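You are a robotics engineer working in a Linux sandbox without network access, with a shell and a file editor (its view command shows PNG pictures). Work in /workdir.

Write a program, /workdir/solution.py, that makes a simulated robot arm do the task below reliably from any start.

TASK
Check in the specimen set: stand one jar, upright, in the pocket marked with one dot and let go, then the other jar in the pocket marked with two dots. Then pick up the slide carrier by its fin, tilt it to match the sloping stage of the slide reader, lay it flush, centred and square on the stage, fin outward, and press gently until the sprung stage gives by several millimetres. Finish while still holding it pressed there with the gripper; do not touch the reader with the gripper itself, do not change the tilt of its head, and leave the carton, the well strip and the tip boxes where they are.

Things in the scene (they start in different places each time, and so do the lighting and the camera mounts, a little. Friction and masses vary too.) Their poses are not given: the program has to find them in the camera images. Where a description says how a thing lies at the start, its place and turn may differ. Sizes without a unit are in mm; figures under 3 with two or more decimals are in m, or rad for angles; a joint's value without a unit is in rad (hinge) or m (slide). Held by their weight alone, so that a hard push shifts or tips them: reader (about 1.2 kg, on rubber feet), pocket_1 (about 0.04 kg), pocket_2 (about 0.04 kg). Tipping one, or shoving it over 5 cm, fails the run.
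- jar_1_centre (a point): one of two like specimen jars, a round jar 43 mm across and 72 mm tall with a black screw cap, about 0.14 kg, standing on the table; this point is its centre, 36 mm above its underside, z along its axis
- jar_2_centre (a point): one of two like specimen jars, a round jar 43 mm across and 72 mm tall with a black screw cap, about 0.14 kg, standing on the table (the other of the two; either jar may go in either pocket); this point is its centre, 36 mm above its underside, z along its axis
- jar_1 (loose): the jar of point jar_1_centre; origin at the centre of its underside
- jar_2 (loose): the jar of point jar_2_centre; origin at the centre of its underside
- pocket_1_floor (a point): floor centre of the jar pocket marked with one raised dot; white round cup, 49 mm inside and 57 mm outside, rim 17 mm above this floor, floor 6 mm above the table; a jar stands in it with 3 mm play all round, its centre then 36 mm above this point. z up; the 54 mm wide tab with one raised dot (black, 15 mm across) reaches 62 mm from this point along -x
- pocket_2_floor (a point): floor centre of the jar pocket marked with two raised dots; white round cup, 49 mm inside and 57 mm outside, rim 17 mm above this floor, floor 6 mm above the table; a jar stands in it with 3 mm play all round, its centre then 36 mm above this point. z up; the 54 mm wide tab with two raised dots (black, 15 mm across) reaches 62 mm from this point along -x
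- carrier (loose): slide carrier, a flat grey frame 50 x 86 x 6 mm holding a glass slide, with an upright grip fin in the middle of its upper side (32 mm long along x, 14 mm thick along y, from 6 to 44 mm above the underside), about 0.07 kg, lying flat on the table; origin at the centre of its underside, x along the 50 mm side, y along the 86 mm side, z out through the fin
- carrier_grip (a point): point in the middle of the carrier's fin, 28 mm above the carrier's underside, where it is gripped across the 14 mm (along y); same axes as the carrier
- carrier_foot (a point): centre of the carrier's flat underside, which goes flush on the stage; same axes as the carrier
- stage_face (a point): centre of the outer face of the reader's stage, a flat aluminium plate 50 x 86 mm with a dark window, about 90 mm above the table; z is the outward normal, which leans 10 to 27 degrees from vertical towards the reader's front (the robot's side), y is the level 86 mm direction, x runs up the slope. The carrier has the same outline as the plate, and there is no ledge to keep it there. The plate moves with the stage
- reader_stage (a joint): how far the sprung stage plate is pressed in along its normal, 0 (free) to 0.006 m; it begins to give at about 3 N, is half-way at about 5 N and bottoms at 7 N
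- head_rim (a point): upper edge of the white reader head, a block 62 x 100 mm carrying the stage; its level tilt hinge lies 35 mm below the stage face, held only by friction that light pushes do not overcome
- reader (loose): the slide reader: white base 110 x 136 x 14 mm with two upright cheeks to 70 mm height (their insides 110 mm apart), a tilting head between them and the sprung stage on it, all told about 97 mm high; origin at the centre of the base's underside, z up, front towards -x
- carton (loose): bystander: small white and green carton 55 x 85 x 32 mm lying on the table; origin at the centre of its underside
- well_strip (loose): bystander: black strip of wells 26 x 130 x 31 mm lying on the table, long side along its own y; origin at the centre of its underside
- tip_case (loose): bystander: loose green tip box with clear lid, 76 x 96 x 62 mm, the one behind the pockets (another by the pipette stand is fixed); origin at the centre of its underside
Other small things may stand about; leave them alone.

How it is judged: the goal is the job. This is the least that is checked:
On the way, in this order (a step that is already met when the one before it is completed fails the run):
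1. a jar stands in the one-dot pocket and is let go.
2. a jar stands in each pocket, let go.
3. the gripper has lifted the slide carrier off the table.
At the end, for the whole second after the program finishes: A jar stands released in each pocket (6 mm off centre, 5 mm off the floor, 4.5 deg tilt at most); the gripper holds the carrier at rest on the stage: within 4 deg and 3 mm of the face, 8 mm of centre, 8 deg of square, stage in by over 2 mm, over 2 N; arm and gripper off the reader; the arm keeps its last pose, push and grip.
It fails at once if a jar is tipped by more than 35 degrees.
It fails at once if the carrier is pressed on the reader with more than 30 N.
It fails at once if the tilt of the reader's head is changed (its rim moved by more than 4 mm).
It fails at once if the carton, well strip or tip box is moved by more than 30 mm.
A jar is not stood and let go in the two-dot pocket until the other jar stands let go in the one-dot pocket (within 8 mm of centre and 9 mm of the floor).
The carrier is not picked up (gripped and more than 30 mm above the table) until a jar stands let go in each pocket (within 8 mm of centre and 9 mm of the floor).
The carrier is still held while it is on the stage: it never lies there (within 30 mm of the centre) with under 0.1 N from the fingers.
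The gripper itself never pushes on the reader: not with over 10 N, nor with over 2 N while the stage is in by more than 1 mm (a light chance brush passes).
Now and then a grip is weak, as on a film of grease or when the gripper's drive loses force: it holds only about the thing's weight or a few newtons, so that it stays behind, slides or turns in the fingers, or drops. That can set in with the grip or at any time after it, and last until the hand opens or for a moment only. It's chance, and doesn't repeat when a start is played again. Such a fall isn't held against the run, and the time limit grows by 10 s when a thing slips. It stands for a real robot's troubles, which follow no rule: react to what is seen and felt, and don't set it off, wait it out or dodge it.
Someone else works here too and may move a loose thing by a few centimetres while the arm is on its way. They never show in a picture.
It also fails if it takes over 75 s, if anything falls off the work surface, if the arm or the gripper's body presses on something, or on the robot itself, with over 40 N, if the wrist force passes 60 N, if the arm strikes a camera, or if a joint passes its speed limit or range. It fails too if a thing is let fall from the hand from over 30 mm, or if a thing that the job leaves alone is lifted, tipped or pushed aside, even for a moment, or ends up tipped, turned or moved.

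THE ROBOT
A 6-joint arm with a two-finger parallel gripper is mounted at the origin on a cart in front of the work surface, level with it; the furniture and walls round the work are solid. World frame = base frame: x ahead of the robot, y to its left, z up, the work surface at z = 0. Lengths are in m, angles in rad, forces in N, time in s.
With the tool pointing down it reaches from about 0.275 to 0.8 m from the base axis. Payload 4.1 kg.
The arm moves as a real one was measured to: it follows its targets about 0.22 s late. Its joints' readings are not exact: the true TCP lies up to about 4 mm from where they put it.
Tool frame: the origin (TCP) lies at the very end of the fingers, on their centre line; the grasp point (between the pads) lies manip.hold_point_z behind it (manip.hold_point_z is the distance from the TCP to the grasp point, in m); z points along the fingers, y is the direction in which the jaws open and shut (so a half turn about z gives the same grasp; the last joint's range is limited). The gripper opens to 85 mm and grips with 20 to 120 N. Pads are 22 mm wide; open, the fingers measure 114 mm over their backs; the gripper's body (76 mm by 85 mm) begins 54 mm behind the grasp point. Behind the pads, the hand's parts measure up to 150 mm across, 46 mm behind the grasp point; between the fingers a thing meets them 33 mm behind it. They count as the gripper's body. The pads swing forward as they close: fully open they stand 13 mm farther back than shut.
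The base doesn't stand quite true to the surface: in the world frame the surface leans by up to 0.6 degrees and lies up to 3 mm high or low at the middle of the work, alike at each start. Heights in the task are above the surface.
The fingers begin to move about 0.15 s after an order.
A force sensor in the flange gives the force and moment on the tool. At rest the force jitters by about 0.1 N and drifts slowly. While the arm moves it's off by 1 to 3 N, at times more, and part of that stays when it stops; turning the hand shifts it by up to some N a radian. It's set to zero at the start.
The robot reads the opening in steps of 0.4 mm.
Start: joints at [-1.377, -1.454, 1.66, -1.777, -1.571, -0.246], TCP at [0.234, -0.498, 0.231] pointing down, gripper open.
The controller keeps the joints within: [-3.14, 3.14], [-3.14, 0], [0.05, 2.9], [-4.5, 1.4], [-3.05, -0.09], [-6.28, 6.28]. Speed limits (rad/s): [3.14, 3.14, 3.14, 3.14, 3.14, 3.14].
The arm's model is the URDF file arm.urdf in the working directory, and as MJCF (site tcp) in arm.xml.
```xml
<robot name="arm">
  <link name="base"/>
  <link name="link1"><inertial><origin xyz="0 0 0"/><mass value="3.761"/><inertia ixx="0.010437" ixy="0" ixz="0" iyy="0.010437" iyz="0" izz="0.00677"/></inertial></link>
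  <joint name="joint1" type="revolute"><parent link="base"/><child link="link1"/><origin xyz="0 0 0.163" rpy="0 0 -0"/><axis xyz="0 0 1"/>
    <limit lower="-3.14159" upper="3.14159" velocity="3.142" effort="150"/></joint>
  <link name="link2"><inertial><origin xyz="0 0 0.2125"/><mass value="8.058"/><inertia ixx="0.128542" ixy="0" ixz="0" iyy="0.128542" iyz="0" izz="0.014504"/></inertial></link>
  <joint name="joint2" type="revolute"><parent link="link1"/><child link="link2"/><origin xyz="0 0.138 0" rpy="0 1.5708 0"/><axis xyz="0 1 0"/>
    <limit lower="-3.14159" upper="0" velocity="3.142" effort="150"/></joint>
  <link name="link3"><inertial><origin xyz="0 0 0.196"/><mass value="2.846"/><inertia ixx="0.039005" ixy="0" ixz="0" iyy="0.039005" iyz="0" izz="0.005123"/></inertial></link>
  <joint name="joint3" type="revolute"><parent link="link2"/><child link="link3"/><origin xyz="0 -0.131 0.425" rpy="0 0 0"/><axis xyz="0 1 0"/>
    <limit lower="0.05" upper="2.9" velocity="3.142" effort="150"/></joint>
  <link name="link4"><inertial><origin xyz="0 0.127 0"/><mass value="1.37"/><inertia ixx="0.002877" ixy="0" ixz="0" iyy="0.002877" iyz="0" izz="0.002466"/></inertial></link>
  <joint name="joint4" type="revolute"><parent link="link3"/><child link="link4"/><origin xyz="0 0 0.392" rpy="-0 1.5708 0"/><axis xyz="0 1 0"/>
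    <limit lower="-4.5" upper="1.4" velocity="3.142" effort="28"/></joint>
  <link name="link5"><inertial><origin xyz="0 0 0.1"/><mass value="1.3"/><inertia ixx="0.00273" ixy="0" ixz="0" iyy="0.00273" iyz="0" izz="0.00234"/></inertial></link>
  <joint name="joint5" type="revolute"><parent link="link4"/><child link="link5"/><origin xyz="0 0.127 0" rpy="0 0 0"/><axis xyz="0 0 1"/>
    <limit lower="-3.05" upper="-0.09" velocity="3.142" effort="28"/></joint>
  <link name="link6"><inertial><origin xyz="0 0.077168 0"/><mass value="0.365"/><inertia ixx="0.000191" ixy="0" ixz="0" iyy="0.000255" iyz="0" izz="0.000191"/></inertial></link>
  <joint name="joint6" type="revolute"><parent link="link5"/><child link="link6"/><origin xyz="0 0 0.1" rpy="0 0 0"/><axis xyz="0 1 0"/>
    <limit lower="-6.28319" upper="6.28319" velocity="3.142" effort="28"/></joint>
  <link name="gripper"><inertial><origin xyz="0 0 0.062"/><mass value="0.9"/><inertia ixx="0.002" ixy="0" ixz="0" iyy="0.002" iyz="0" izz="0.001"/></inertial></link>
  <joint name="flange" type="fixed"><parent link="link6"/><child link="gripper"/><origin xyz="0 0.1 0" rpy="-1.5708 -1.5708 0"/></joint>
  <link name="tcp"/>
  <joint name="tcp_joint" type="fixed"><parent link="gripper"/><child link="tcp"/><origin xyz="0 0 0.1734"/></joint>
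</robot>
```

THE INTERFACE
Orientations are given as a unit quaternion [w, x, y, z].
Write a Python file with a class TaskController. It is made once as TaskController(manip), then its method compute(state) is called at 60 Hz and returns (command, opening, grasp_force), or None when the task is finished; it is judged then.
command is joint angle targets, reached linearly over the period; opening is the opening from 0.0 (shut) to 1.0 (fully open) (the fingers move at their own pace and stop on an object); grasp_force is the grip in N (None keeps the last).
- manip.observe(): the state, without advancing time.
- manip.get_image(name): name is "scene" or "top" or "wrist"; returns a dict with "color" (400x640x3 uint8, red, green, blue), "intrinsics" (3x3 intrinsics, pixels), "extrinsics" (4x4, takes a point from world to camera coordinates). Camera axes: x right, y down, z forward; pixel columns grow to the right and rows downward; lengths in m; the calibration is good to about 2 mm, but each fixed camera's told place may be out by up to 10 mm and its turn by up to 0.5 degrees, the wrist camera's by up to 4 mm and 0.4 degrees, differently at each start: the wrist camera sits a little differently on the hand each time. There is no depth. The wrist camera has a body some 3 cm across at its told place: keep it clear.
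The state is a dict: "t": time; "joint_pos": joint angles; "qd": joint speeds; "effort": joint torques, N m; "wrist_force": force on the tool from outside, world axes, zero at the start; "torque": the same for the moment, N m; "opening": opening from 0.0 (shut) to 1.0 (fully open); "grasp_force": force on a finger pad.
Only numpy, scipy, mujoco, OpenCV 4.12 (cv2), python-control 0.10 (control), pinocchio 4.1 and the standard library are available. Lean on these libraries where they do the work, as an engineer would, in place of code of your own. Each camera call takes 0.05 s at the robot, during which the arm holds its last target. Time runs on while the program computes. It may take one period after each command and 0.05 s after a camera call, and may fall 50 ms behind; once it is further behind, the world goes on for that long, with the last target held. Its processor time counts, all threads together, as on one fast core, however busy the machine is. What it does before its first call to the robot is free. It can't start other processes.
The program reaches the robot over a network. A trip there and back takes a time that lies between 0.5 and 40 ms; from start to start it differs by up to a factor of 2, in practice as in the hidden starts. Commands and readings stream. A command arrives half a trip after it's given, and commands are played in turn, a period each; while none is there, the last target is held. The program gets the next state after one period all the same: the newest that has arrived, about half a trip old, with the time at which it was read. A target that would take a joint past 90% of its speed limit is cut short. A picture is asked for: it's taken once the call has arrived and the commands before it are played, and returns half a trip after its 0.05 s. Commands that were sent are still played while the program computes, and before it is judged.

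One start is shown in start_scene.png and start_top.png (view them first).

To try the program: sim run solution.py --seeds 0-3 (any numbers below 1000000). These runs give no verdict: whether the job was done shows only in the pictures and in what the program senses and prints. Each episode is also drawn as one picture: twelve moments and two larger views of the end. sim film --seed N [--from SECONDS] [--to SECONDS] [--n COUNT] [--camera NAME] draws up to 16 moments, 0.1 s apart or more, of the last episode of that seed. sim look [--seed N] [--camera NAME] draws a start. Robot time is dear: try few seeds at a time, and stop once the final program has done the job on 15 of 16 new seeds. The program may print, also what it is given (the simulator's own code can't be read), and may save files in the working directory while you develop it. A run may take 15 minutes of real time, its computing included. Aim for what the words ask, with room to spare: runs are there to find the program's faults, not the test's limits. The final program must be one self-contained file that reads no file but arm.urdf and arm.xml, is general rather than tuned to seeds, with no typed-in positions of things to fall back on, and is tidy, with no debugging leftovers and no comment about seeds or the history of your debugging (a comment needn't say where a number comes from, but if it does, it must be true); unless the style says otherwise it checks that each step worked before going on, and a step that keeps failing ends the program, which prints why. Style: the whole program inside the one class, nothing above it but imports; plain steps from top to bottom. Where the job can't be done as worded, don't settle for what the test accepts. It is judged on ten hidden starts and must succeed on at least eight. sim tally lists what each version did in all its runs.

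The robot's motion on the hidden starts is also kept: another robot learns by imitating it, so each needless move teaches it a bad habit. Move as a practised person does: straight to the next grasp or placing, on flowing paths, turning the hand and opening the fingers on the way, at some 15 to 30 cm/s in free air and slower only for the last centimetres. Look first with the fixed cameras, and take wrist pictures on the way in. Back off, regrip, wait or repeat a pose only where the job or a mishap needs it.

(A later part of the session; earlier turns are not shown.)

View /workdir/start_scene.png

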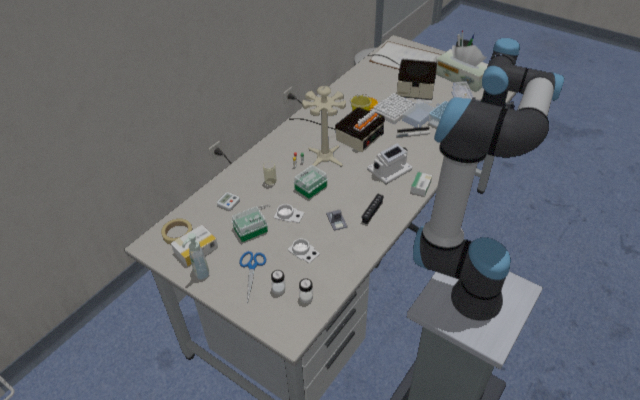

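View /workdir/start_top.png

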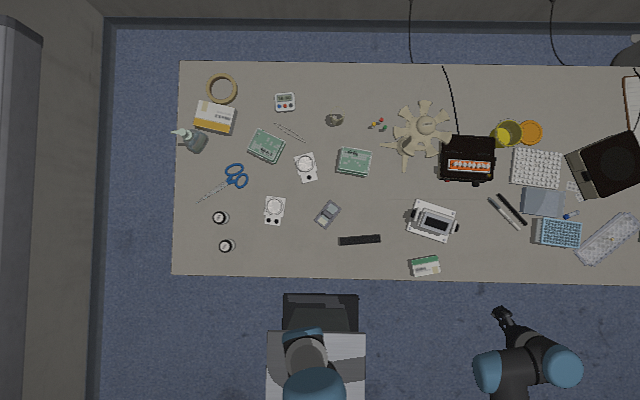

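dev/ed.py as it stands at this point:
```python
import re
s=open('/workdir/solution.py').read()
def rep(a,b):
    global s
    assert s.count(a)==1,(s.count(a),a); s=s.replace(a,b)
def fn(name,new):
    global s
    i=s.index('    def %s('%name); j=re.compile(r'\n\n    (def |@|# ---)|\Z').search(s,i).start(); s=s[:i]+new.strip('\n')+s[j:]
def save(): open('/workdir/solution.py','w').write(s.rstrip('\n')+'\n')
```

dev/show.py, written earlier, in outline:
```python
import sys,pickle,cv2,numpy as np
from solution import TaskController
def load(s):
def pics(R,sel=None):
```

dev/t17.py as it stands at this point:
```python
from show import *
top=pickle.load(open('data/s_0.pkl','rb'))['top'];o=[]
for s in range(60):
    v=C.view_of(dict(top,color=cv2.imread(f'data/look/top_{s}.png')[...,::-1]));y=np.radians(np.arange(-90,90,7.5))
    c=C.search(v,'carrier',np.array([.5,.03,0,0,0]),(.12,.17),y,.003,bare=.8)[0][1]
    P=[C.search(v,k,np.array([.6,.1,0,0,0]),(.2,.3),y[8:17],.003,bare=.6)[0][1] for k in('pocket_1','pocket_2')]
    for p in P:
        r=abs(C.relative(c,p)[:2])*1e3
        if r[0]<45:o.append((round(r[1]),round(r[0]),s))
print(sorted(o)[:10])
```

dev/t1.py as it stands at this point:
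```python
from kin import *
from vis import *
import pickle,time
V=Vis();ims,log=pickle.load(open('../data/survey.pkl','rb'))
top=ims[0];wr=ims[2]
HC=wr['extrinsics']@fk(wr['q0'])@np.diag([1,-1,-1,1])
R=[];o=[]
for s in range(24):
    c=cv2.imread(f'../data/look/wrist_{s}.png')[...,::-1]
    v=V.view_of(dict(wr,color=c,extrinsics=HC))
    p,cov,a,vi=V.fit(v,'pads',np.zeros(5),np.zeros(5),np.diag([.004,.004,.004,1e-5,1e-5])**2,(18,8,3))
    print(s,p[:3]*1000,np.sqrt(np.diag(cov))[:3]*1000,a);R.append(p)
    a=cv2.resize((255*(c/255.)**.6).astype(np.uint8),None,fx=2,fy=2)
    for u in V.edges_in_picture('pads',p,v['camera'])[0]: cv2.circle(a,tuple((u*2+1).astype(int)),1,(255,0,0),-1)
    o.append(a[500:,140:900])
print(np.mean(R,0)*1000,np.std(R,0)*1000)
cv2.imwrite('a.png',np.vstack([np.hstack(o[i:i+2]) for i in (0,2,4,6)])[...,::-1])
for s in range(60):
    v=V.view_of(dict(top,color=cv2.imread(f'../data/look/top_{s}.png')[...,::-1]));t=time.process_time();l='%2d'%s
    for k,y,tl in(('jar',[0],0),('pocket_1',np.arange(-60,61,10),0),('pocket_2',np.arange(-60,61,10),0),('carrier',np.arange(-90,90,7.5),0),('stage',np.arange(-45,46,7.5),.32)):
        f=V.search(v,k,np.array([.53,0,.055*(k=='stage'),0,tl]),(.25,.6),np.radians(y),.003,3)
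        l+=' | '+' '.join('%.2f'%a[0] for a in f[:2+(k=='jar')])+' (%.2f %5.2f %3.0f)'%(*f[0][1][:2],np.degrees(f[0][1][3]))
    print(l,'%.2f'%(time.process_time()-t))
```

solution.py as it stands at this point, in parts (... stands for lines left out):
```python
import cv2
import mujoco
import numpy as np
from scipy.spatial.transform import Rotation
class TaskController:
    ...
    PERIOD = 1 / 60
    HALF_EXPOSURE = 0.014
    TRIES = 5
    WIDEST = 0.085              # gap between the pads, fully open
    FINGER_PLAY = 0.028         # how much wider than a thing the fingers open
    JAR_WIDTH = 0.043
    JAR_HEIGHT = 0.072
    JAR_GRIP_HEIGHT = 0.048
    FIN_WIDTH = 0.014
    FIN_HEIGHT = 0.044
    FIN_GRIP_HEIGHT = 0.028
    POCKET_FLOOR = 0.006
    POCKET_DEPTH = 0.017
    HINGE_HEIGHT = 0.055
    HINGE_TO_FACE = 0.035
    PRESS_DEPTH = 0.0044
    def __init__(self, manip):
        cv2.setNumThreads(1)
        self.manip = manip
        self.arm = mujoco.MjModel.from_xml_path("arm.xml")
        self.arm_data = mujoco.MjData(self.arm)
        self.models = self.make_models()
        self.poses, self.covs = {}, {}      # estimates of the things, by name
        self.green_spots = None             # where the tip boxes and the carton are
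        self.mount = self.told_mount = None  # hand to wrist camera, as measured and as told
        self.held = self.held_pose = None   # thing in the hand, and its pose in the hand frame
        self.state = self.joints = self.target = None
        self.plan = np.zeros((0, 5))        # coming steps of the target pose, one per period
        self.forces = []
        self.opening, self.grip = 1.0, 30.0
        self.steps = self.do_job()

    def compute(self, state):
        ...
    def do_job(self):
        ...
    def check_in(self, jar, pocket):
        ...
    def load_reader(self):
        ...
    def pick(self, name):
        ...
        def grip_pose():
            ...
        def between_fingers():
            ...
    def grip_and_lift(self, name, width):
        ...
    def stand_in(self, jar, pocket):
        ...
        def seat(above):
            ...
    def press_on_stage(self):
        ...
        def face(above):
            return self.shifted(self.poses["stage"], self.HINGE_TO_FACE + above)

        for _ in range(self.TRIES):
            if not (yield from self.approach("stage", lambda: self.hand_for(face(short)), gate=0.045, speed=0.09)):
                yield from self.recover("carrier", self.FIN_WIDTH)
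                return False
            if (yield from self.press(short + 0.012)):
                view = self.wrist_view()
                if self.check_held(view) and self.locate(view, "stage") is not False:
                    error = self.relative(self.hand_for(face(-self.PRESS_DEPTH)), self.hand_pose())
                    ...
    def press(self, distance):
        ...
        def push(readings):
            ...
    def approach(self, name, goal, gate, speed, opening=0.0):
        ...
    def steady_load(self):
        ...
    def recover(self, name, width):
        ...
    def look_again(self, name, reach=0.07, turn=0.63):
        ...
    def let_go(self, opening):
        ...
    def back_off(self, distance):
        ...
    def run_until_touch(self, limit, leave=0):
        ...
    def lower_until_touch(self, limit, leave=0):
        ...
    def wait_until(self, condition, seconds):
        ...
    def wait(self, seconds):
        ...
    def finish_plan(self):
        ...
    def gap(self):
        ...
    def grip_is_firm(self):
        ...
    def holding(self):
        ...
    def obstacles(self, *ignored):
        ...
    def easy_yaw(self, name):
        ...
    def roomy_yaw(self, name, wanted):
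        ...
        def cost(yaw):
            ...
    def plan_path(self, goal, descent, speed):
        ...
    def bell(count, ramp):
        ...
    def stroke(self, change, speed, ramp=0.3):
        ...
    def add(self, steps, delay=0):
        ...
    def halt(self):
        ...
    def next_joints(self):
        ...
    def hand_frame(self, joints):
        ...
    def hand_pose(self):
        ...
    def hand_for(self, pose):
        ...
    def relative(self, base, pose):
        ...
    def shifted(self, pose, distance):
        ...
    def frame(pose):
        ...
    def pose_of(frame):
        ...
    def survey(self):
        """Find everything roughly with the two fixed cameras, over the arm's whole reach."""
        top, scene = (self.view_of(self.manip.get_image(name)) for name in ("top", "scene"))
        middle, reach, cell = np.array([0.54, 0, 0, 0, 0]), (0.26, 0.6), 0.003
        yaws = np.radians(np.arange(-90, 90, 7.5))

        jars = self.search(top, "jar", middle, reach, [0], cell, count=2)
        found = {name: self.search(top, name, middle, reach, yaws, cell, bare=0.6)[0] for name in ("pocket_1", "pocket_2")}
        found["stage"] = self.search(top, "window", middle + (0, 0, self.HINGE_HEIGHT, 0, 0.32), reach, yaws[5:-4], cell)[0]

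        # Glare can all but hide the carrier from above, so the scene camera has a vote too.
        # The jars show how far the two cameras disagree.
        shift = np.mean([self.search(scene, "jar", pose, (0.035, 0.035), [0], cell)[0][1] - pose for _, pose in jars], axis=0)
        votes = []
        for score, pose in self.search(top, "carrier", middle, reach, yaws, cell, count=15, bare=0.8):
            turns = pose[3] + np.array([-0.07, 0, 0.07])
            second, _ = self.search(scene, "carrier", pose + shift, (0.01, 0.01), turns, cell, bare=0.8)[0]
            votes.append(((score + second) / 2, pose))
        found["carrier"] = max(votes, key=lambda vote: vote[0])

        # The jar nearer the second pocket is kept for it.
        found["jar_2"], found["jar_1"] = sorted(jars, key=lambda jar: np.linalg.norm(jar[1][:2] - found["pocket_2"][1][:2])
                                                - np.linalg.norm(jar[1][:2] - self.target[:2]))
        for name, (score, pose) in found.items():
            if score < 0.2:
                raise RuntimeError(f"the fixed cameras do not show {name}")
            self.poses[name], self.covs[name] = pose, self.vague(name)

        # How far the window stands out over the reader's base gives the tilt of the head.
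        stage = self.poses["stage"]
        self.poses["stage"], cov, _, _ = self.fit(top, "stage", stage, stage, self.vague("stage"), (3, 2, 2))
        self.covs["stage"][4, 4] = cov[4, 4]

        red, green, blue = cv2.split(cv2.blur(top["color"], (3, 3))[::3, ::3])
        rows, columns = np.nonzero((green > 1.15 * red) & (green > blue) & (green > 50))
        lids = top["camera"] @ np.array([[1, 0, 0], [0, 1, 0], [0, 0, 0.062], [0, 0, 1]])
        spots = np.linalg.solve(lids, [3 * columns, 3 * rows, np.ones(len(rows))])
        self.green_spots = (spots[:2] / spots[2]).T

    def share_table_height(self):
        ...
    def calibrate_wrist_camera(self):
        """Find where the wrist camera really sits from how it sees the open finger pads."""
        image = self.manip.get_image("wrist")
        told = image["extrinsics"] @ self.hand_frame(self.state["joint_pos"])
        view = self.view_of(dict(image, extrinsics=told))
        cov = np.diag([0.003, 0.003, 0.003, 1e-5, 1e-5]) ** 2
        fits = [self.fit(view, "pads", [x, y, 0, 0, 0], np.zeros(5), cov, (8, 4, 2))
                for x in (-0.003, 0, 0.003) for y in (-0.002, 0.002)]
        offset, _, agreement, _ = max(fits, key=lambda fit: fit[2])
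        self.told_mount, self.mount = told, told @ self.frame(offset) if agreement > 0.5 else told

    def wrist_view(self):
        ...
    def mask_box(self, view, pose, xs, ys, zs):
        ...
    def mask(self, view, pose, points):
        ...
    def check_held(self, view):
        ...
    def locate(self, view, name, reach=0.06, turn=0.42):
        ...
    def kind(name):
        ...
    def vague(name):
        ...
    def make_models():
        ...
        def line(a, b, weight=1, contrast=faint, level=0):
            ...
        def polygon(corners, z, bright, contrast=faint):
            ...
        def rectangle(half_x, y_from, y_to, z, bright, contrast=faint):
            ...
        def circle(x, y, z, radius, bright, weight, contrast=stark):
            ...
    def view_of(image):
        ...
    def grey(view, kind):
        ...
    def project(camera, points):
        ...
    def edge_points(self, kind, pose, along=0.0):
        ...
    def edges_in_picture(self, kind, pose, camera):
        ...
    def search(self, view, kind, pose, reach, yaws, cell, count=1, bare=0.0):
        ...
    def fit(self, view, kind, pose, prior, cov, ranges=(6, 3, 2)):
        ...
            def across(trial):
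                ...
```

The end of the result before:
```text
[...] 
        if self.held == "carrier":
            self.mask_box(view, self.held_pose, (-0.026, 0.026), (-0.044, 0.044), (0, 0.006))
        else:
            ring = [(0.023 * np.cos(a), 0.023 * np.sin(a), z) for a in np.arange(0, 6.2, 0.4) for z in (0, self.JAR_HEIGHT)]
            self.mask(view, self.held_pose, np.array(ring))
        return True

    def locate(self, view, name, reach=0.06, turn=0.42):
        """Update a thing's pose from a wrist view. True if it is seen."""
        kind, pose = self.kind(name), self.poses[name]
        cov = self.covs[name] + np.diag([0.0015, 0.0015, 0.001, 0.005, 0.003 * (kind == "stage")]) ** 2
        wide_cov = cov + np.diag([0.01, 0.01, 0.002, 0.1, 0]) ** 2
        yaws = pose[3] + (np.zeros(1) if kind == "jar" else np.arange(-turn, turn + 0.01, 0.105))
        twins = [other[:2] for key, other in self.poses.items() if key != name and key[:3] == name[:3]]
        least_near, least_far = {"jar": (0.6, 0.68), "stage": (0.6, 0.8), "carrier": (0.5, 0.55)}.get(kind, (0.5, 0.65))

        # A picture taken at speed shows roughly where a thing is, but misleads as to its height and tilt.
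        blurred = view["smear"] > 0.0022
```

```bash
cd /workdir/dev; python - <<'E'
from ed import *
rep('''                if self.check_held(view) and self.locate(view, "stage") is not False:
''','''                if self.check_held(view):
                    self.locate(view, "stage")      # by its base; failing that, the last sighting stands
''')
rep('''        self.poses, self.covs = {}, {}      # estimates of the things, by name
        self.green_spots = None             # where the tip boxes and the carton are
        self.mount = self.told_mount = None  # hand to wrist camera, as measured and as told
        self.held = self.held_pose = None   # thing in the hand, and its pose in the hand frame
''','''        self.poses, self.covs = {}, {}          # estimates of the things, by name
        self.green_spots = None                 # where the tip boxes and the carton are
        self.mount = self.told_mount = None     # hand to wrist camera, as measured and as told
        self.held = self.held_pose = None       # thing in the hand, and its pose in the hand frame
''')
rep("np.zeros((0, 5))        # coming","np.zeros((0, 5))            # coming")
rep('''        # The jar nearer the second pocket is kept for it.
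''','''        # The first jar is the one that is nearer the hand and farther from the second pocket.
''')
rep('''        self.told_mount, self.mount = told, told @ self.frame(offset) if agreement > 0.5 else told
''','''        self.told_mount = told
        self.mount = told @ self.frame(offset) if agreement > 0.5 else told
''')
save()
E
cat > t19.py <<'E'
from show import *
d=pickle.load(open('data/s_0.pkl','rb'));C.state=d['st'];o=[]
for s in range(24):
    C.manip.get_image=lambda n:dict(d['wrist'],color=cv2.imread(f'data/look/wrist_{s}.png')[...,::-1]);C.calibrate_wrist_camera();o.append((np.linalg.inv(C.told_mount)@C.mount)[:3,3]*1e3)
print(np.round(o,1).T)
E
python t19.py; cd ..; sim run solution.py --seeds 100-107 | tee dev/f1.txt
```

```text
[[-1.5 -1.  -2.2  1.   1.1  3.5  0.6  0.3 -0.1  0.7 -1.6 -2.5  2.2  0.7 -1.   1.5 -1.2  3.2 -1.3 -0.1  0.9  1.9 -0.9 -0. ]
 [-1.5  2.4 -0.6 -0.3 -0.2 -1.  -1.4  0.9  1.4 -1.7  2.2 -1.1  0.2 -2.  -1.1  3.4  0.5  0.7 -0.6  2.  -0.3 -0.2 -0.7 -0.4]
 [ 0.1 -0.4 -0.2  0.8 -3.  -1.8  2.1  0.   0.9  0.6 -3.  -1.4  1.6  1.4 -0.3  0.6  0.1  1.9  2.5  0.   0.1  0.6 -1.6  2.9]]
seed 100: ran (24.12 s, 0.6 s of it while the program computed)
  peaks (forces smoothed over 0.04 s; joint_speed as a share of its limit): {'wrist_N': 6.82, 'joint_speed': 0.29}
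  printed:
    jar_1 stands in pocket_1, its cap 1.4 mm off centre.
    jar_2 stands in pocket_2, its cap 2.3 mm off centre.
    The stage pushes back with 5.1 N.
    Done: the jars are in their pockets and the carrier is pressed on the stage.
seed 101: ran (24.92 s, 0.61 s of it while the program computed)
  peaks (forces smoothed over 0.04 s; joint_speed as a share of its limit): {'wrist_N': 9.42, 'joint_speed': 0.27}
  printed:
    jar_1 stands in pocket_1, its cap 1.5 mm off centre.
    jar_2 stands in pocket_2, its cap 0.6 mm off centre.
    The stage pushes back with 4.9 N.
    Done: the jars are in their pockets and the carrier is pressed on the stage.
seed 102: ran (24.85 s, 0.61 s of it while the program computed)
  peaks (forces smoothed over 0.04 s; joint_speed as a share of its limit): {'wrist_N': 11.0, 'joint_speed': 0.33}; upsets: ['jar_1 was moved 26 mm at 3.6 s']
  printed:
    jar_1 stands in pocket_1, its cap 0.4 mm off centre.
    jar_2 stands in pocket_2, its cap 0.6 mm off centre.
    The stage pushes back with 5.6 N.
    Done: the jars are in their pockets and the carrier is pressed on the stage.
seed 103: ran (25.65 s, 0.62 s of it while the program computed)
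  peaks (forces smoothed over 0.04 s; joint_speed as a share of its limit): {'wrist_N': 12.98, 'joint_speed': 0.25}; upsets: ['jar_1 was moved 18 mm at 3.7 s']
  printed:
    jar_1 stands in pocket_1, its cap 0.3 mm off centre.
    The grip on jar_2 did not hold; gripping again.
    jar_2 stands in pocket_2, its cap 1.8 mm off centre.
    The stage pushes back with 5.3 N.
    Done: the jars are in their pockets and the carrier is pressed on the stage.
seed 104: ran (24.27 s, 0.57 s of it while the program computed)
  peaks (forces smoothed over 0.04 s; joint_speed as a share of its limit): {'wrist_N': 15.39, 'joint_speed': 0.31}
  printed:
    jar_1 stands in pocket_1, its cap 1.3 mm off centre.
    jar_2 stands in pocket_2, its cap 0.3 mm off centre.
    The stage pushes back with 5.3 N.
    Done: the jars are in their pockets and the carrier is pressed on the stage.
seed 105: ran (23.09 s, 0.64 s of it while the program computed)
  peaks (forces smoothed over 0.04 s; joint_speed as a share of its limit): {'wrist_N': 9.61, 'joint_speed': 0.33}; upsets: ['jar_1 was moved 29 mm at 3.5 s']
  printed:
    jar_1 stands in pocket_1, its cap 1.1 mm off centre.
    jar_2 stands in pocket_2, its cap 1.2 mm off centre.
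    The stage pushes back with 5.6 N.
    Done: the jars are in their pockets and the carrier is pressed on the stage.
seed 106: ran (25.0 s, 0.59 s of it while the program computed)
  peaks (forces smoothed over 0.04 s; joint_speed as a share of its limit): {'wrist_N': 11.3, 'joint_speed': 0.51}
  printed:
    jar_1 stands in pocket_1, its cap 3.5 mm off centre.
    jar_2 stands in pocket_2, its cap 1.5 mm off centre.
    The grip on carrier has gone weak.
    The stage pushes back with 5.1 N.
    Done: the jars are in their pockets and the carrier is pressed on the stage.
seed 107: ran (22.98 s, 0.61 s of it while the program computed)
  peaks (forces smoothed over 0.04 s; joint_speed as a share of its limit): {'wrist_N': 9.66, 'joint_speed': 0.27}
  printed:
    jar_1 stands in pocket_1, its cap 3.0 mm off centre.
    jar_2 stands in pocket_2, its cap 2.5 mm off centre.
    The stage pushes back with 5.4 N.
    Done: the jars are in their pockets and the carrier is pressed on the stage.
seed 100 drawn, picture: /workdir/pics/film_54_100.png
seed 101 drawn, picture: /workdir/pics/film_54_101.png
seed 102 drawn, picture: /workdir/pics/film_54_102.png
seed 103 drawn, picture: /workdir/pics/film_54_103.png
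seed 104 drawn, picture: /workdir/pics/film_54_104.png
seed 105 drawn, picture: /workdir/pics/film_54_105.png
seed 106 drawn, picture: /workdir/pics/film_54_106.png
seed 107 drawn, picture: /workdir/pics/film_54_107.png
8 run
```

View /workdir/pics/film_54_106.png

```bash
cd /workdir; sim run solution.py --seeds 108-115 | tee dev/f2.txt | grep -v drawn; sim film --seed 100 --from 24 --n 1 --camera wrist
```

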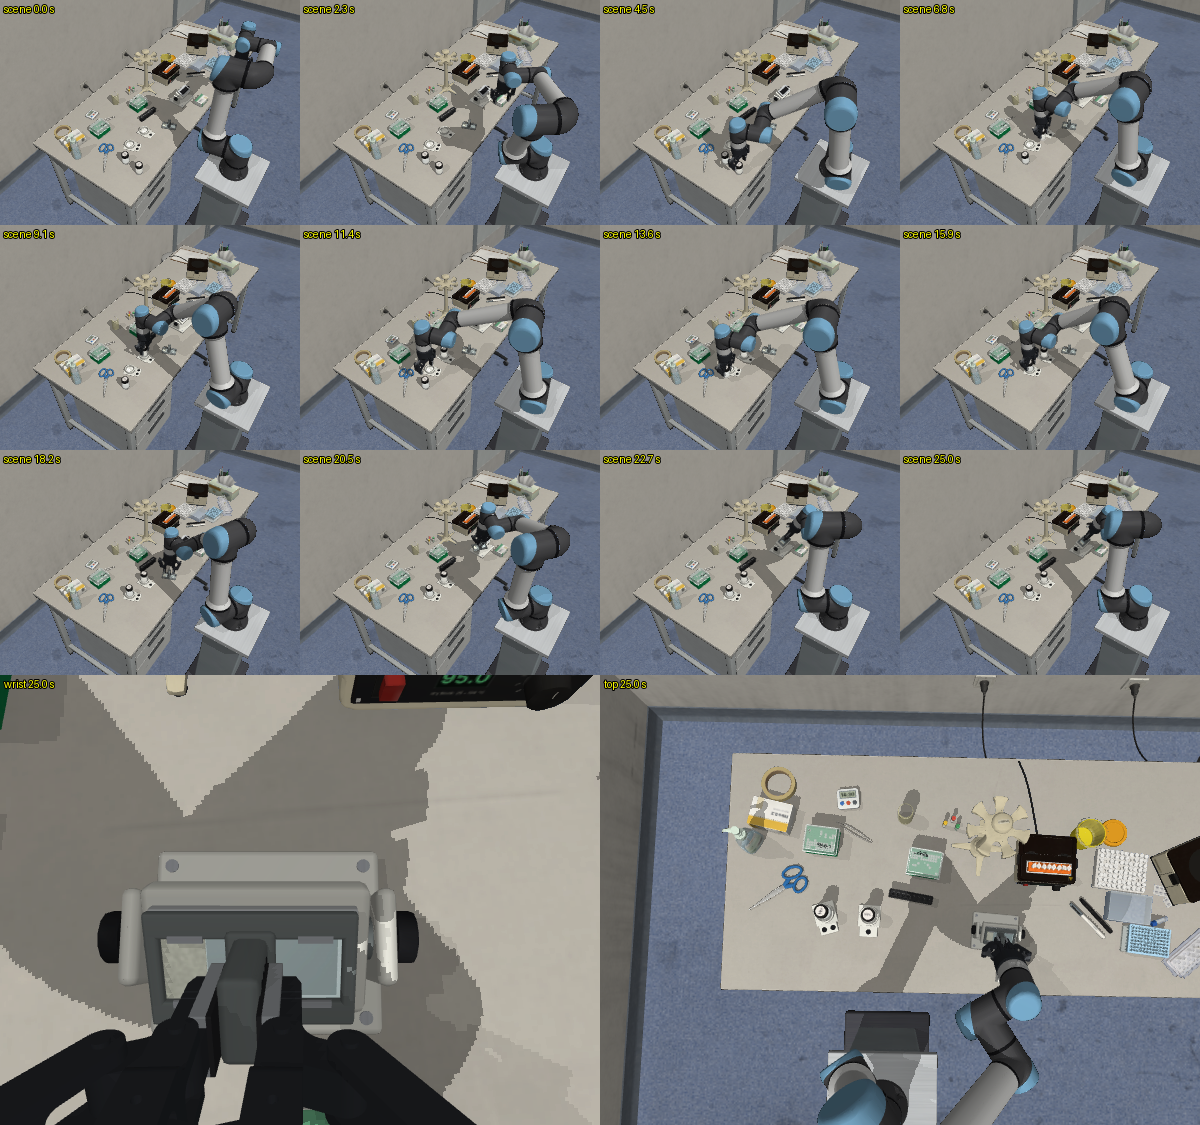

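```text
seed 108: ran (24.34 s, 0.62 s of it while the program computed)
  peaks (forces smoothed over 0.04 s; joint_speed as a share of its limit): {'wrist_N': 9.41, 'joint_speed': 0.29}; upsets: ['jar_1 was moved 27 mm at 3.4 s']
  printed:
    jar_1 stands in pocket_1, its cap 2.5 mm off centre.
    jar_2 stands in pocket_2, its cap 0.9 mm off centre.
    The stage pushes back with 5.1 N.
    Done: the jars are in their pockets and the carrier is pressed on the stage.
seed 109: ran (24.87 s, 0.64 s of it while the program computed)
  peaks (forces smoothed over 0.04 s; joint_speed as a share of its limit): {'wrist_N': 11.52, 'joint_speed': 0.44}
  printed:
    jar_1 stands in pocket_1, its cap 2.4 mm off centre.
    jar_2 stands in pocket_2, its cap 0.2 mm off centre.
    The stage pushes back with 5.3 N.
    Done: the jars are in their pockets and the carrier is pressed on the stage.
seed 110: ran (30.7 s, 0.62 s of it while the program computed)
  peaks (forces smoothed over 0.04 s; joint_speed as a share of its limit): {'wrist_N': 12.67, 'joint_speed': 0.57}
  printed:
    jar_1 stands in pocket_1, its cap 4.2 mm off centre.
    jar_2 stands in pocket_2, its cap 1.0 mm off centre.
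    The stage pushes back with 5.2 N.
    The carrier is not pressed squarely on the stage; laying it again.
    The stage pushes back with 5.4 N.
    Done: the jars are in their pockets and the carrier is pressed on the stage.
seed 111: ran (25.02 s, 0.64 s of it while the program computed)
  peaks (forces smoothed over 0.04 s; joint_speed as a share of its limit): {'wrist_N': 11.32, 'joint_speed': 0.28}
  printed:
    jar_1 stands in pocket_1, its cap 0.3 mm off centre.
    jar_2 stands in pocket_2, its cap 2.4 mm off centre.
    The stage pushes back with 5.6 N.
    Done: the jars are in their pockets and the carrier is pressed on the stage.
seed 112: ran (26.98 s, 0.62 s of it while the program computed)
  peaks (forces smoothed over 0.04 s; joint_speed as a share of its limit): {'wrist_N': 10.4, 'joint_speed': 0.45}
  printed:
    jar_1 stands in pocket_1, its cap 1.3 mm off centre.
    jar_2 stands in pocket_2, its cap 0.4 mm off centre.
    The grip on carrier did not hold; gripping again.
    The stage pushes back with 5.3 N.
    Done: the jars are in their pockets and the carrier is pressed on the stage.
seed 113: ran (22.54 s, 0.58 s of it while the program computed)
  peaks (forces smoothed over 0.04 s; joint_speed as a share of its limit): {'wrist_N': 12.33, 'joint_speed': 0.52}
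  printed:
    jar_1 stands in pocket_1, its cap 0.6 mm off centre.
    jar_2 stands in pocket_2, its cap 1.6 mm off centre.
    The stage pushes back with 5.0 N.
    Done: the jars are in their pockets and the carrier is pressed on the stage.
seed 114: ran (28.52 s, 0.58 s of it while the program computed)
  peaks (forces smoothed over 0.04 s; joint_speed as a share of its limit): {'wrist_N': 10.28, 'joint_speed': 0.53}
  printed:
    The grip on jar_1 did not hold; gripping again.
    jar_1 stands in pocket_1, its cap 1.0 mm off centre.
    jar_2 stands in pocket_2, its cap 2.2 mm off centre.
    The stage pushes back with 5.5 N.
    Done: the jars are in their pockets and the carrier is pressed on the stage.
seed 115: ran (25.37 s, 0.61 s of it while the program computed)
  peaks (forces smoothed over 0.04 s; joint_speed as a share of its limit): {'wrist_N': 9.58, 'joint_speed': 0.53}
  printed:
    jar_1 stands in pocket_1, its cap 1.2 mm off centre.
    jar_2 stands in pocket_2, its cap 1.4 mm off centre.
    The stage pushes back with 5.4 N.
    Done: the jars are in their pockets and the carrier is pressed on the stage.
8 run
picture: /workdir/pics/part_2_100.png
```

```bash
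cd /workdir; python - <<'E'
import cv2,glob,numpy as np
o=[]
for s in range(100,116):
    a=cv2.imread(glob.glob(f'pics/film_*_{s}.png')[0]);b=np.hstack([a[810:1080,90:430],cv2.resize(a[810:990,770:970],(300,270),interpolation=cv2.INTER_CUBIC)]);cv2.putText(b,str(s),(3,22),0,.8,(0,0,255),2);o.append(b)
o+=[o[0]*0]*2
cv2.imwrite('dev/a.png',np.vstack([np.hstack(o[i:i+3]) for i in range(0,18,3)]))
E
p=$(sim film --seed 110 --from 22 --to 30 --n 16 --camera wrist | tail -1| cut -d' ' -f2); cp $p dev/c.png; sim tally | tail -8; grep -n -i "seed\|debug\|pickle\|open(" solution.py; wc -l solution.py
```

View /workdir/dev/a.png

View /workdir/dev/c.png

```text
version 8, dev/logged.py: 2 runs, on seeds 8-9; peak wrist force 12 N, highest fall 0 mm, largest shift of a thing to be left alone 0 mm
version 9, dev/logged.py: 8 runs, on seeds 12-19; peak wrist force 60 N, highest fall 0 mm, largest shift of a thing to be left alone 0 mm
version 10, dev/logged.py: 2 runs, on seeds 15,19; peak wrist force 15 N, highest fall 0 mm, largest shift of a thing to be left alone 0 mm
version 11, dev/logged.py: 2 runs, on seeds 18-19; peak wrist force 4 N, highest fall 39 mm, largest shift of a thing to be left alone 0 mm
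version 12, dev/logged.py: 2 runs, on seeds 18-19; peak wrist force 5 N, highest fall 41 mm, largest shift of a thing to be left alone 0 mm
version 13, dev/logged.py: 1 runs, on seeds 19; peak wrist force 16 N, highest fall 40 mm, largest shift of a thing to be left alone 0 mm
version 14, dev/logged.py: 1 runs, on seeds 18; peak wrist force 10 N, highest fall 0 mm, largest shift of a thing to be left alone 0 mm
version 15, solution.py as it stands: 16 runs, on seeds 100-115; peak wrist force 15 N, highest fall 0 mm, largest shift of a thing to be left alone 0 mm
825 solution.py
```

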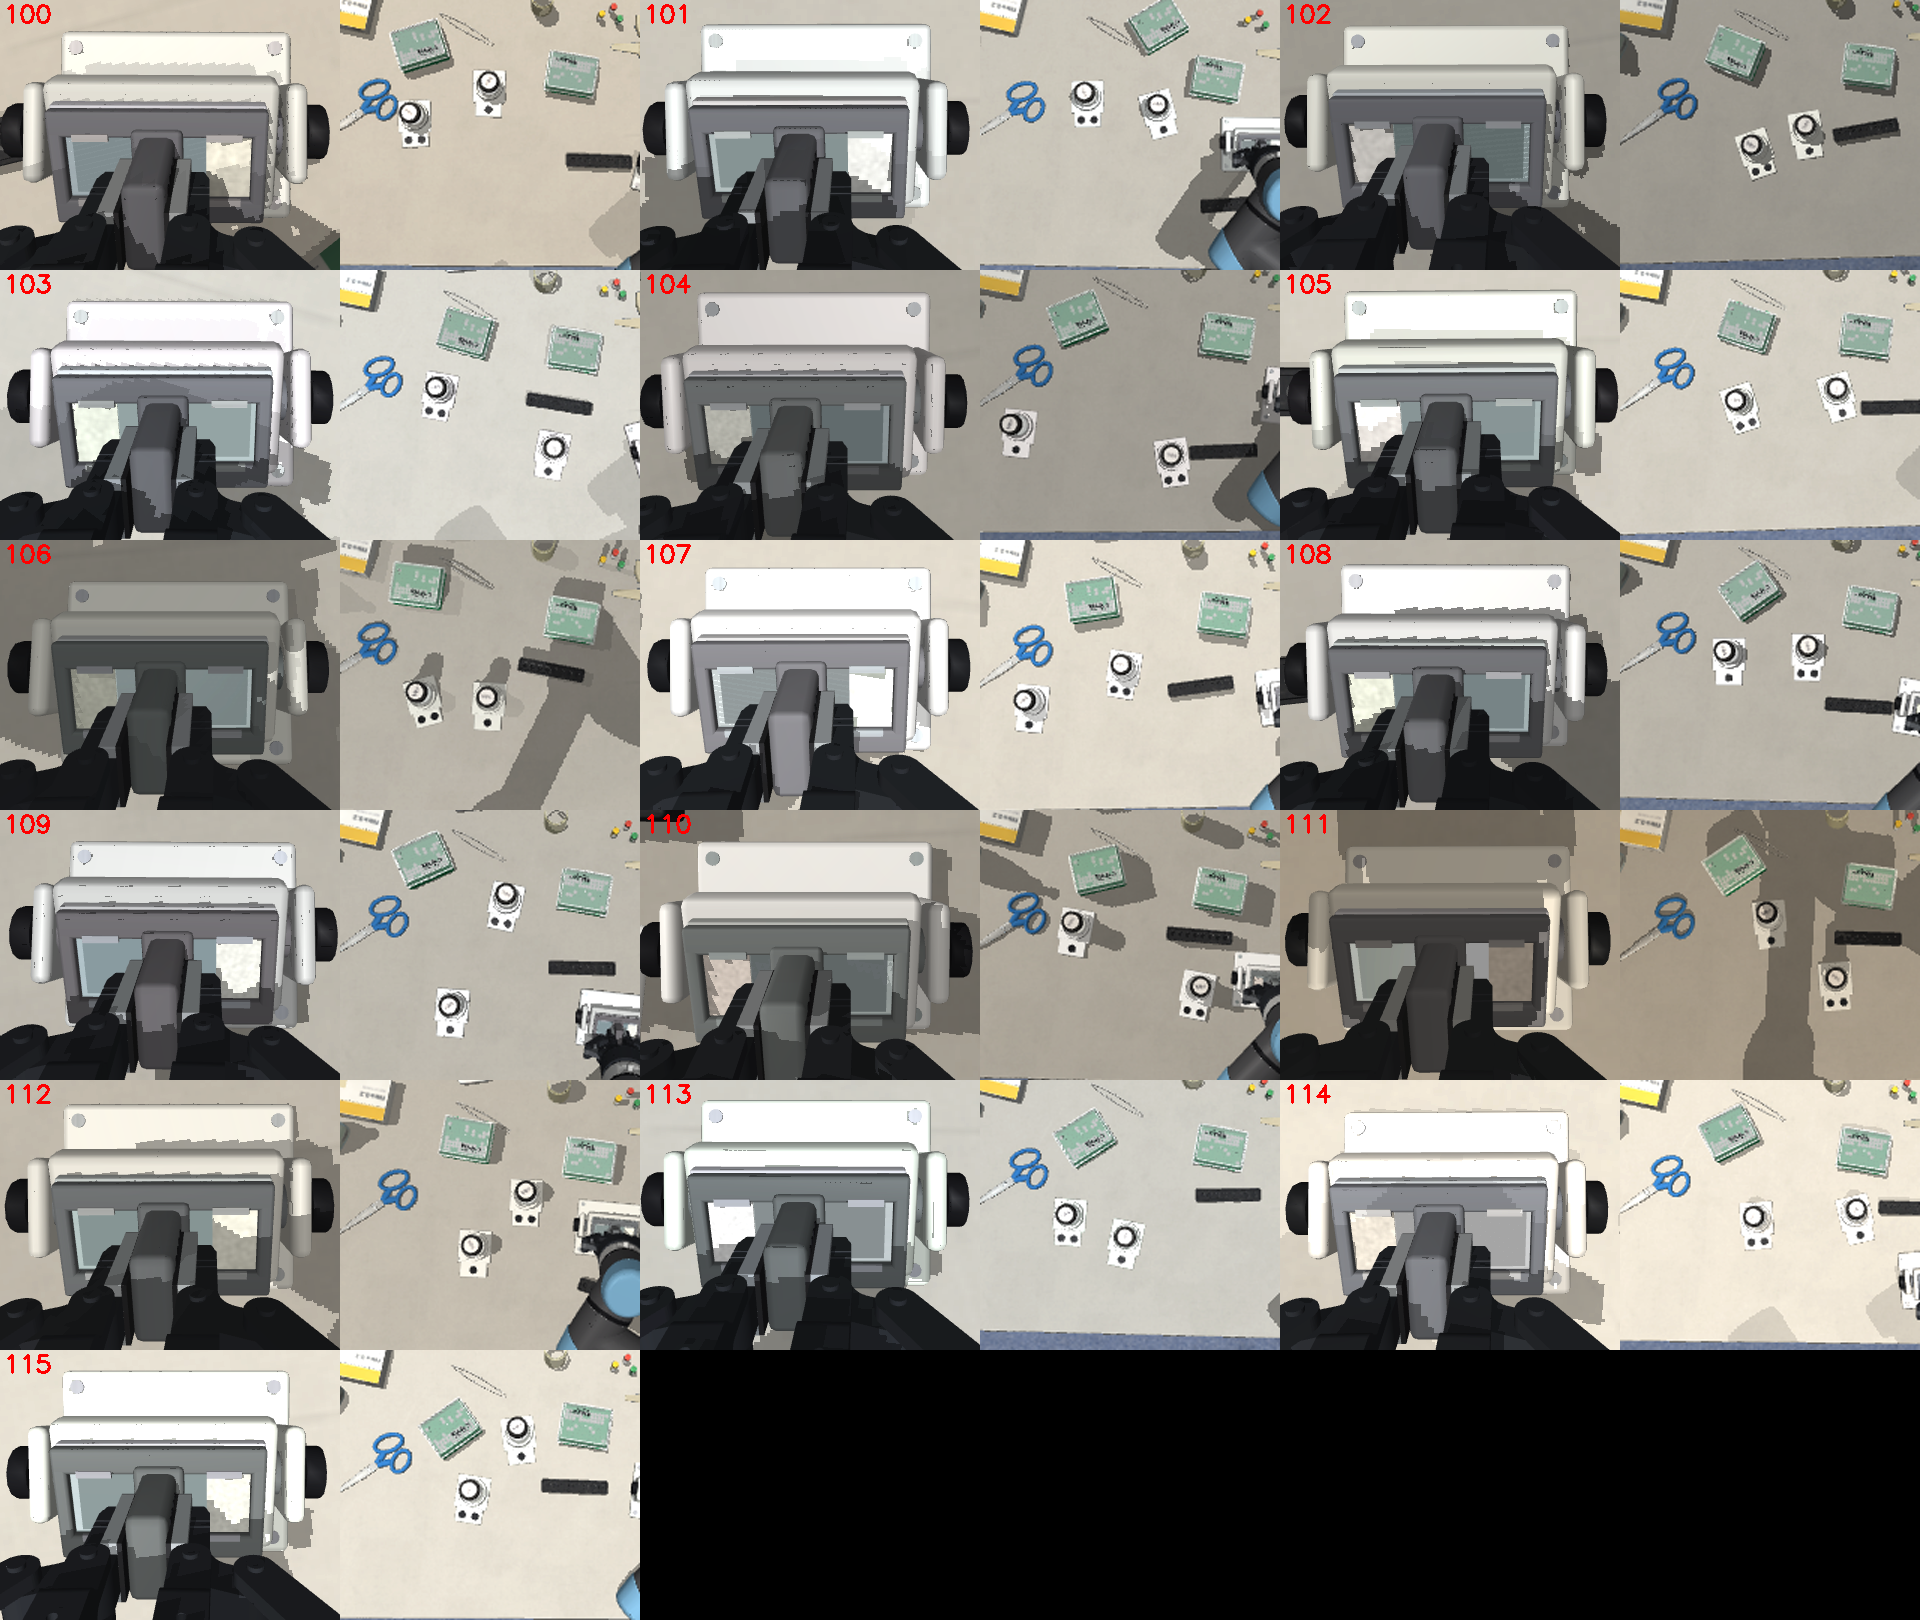

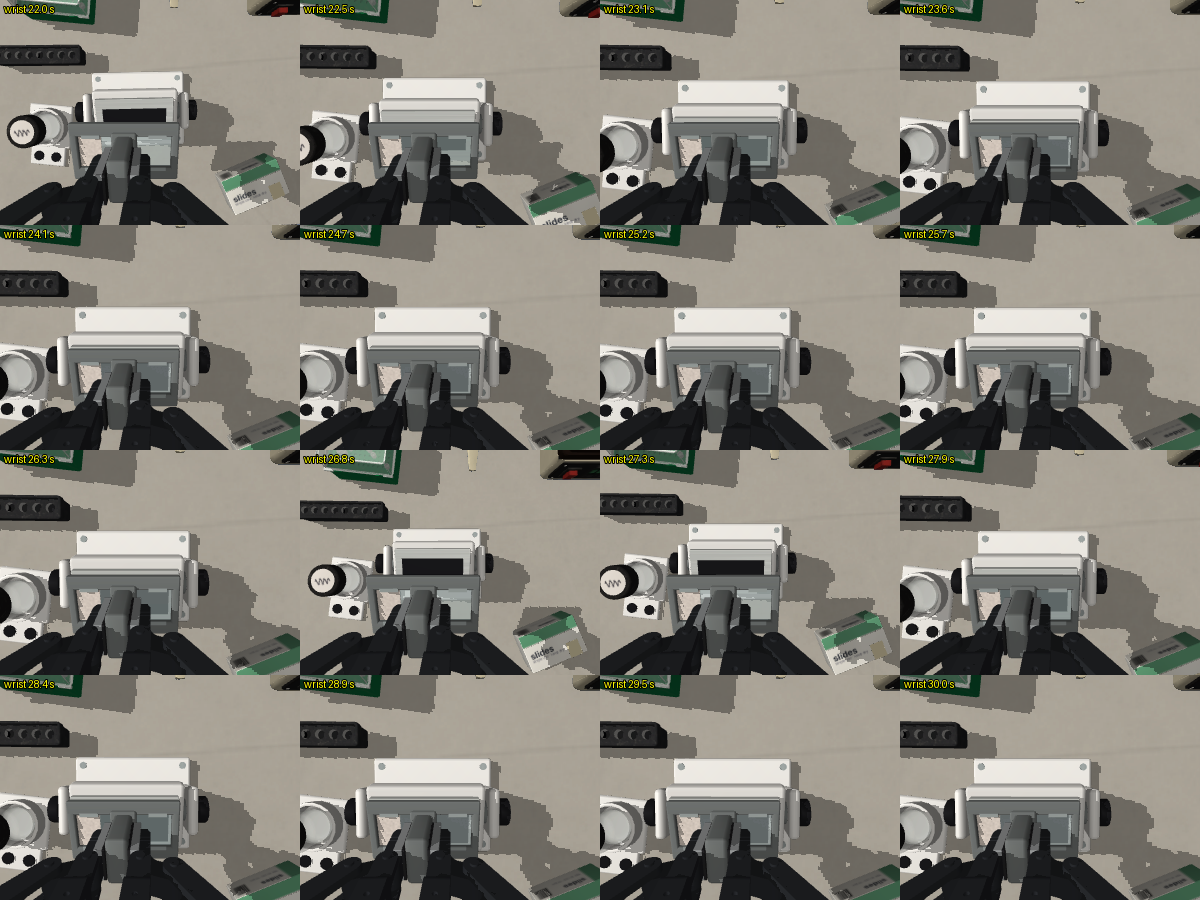

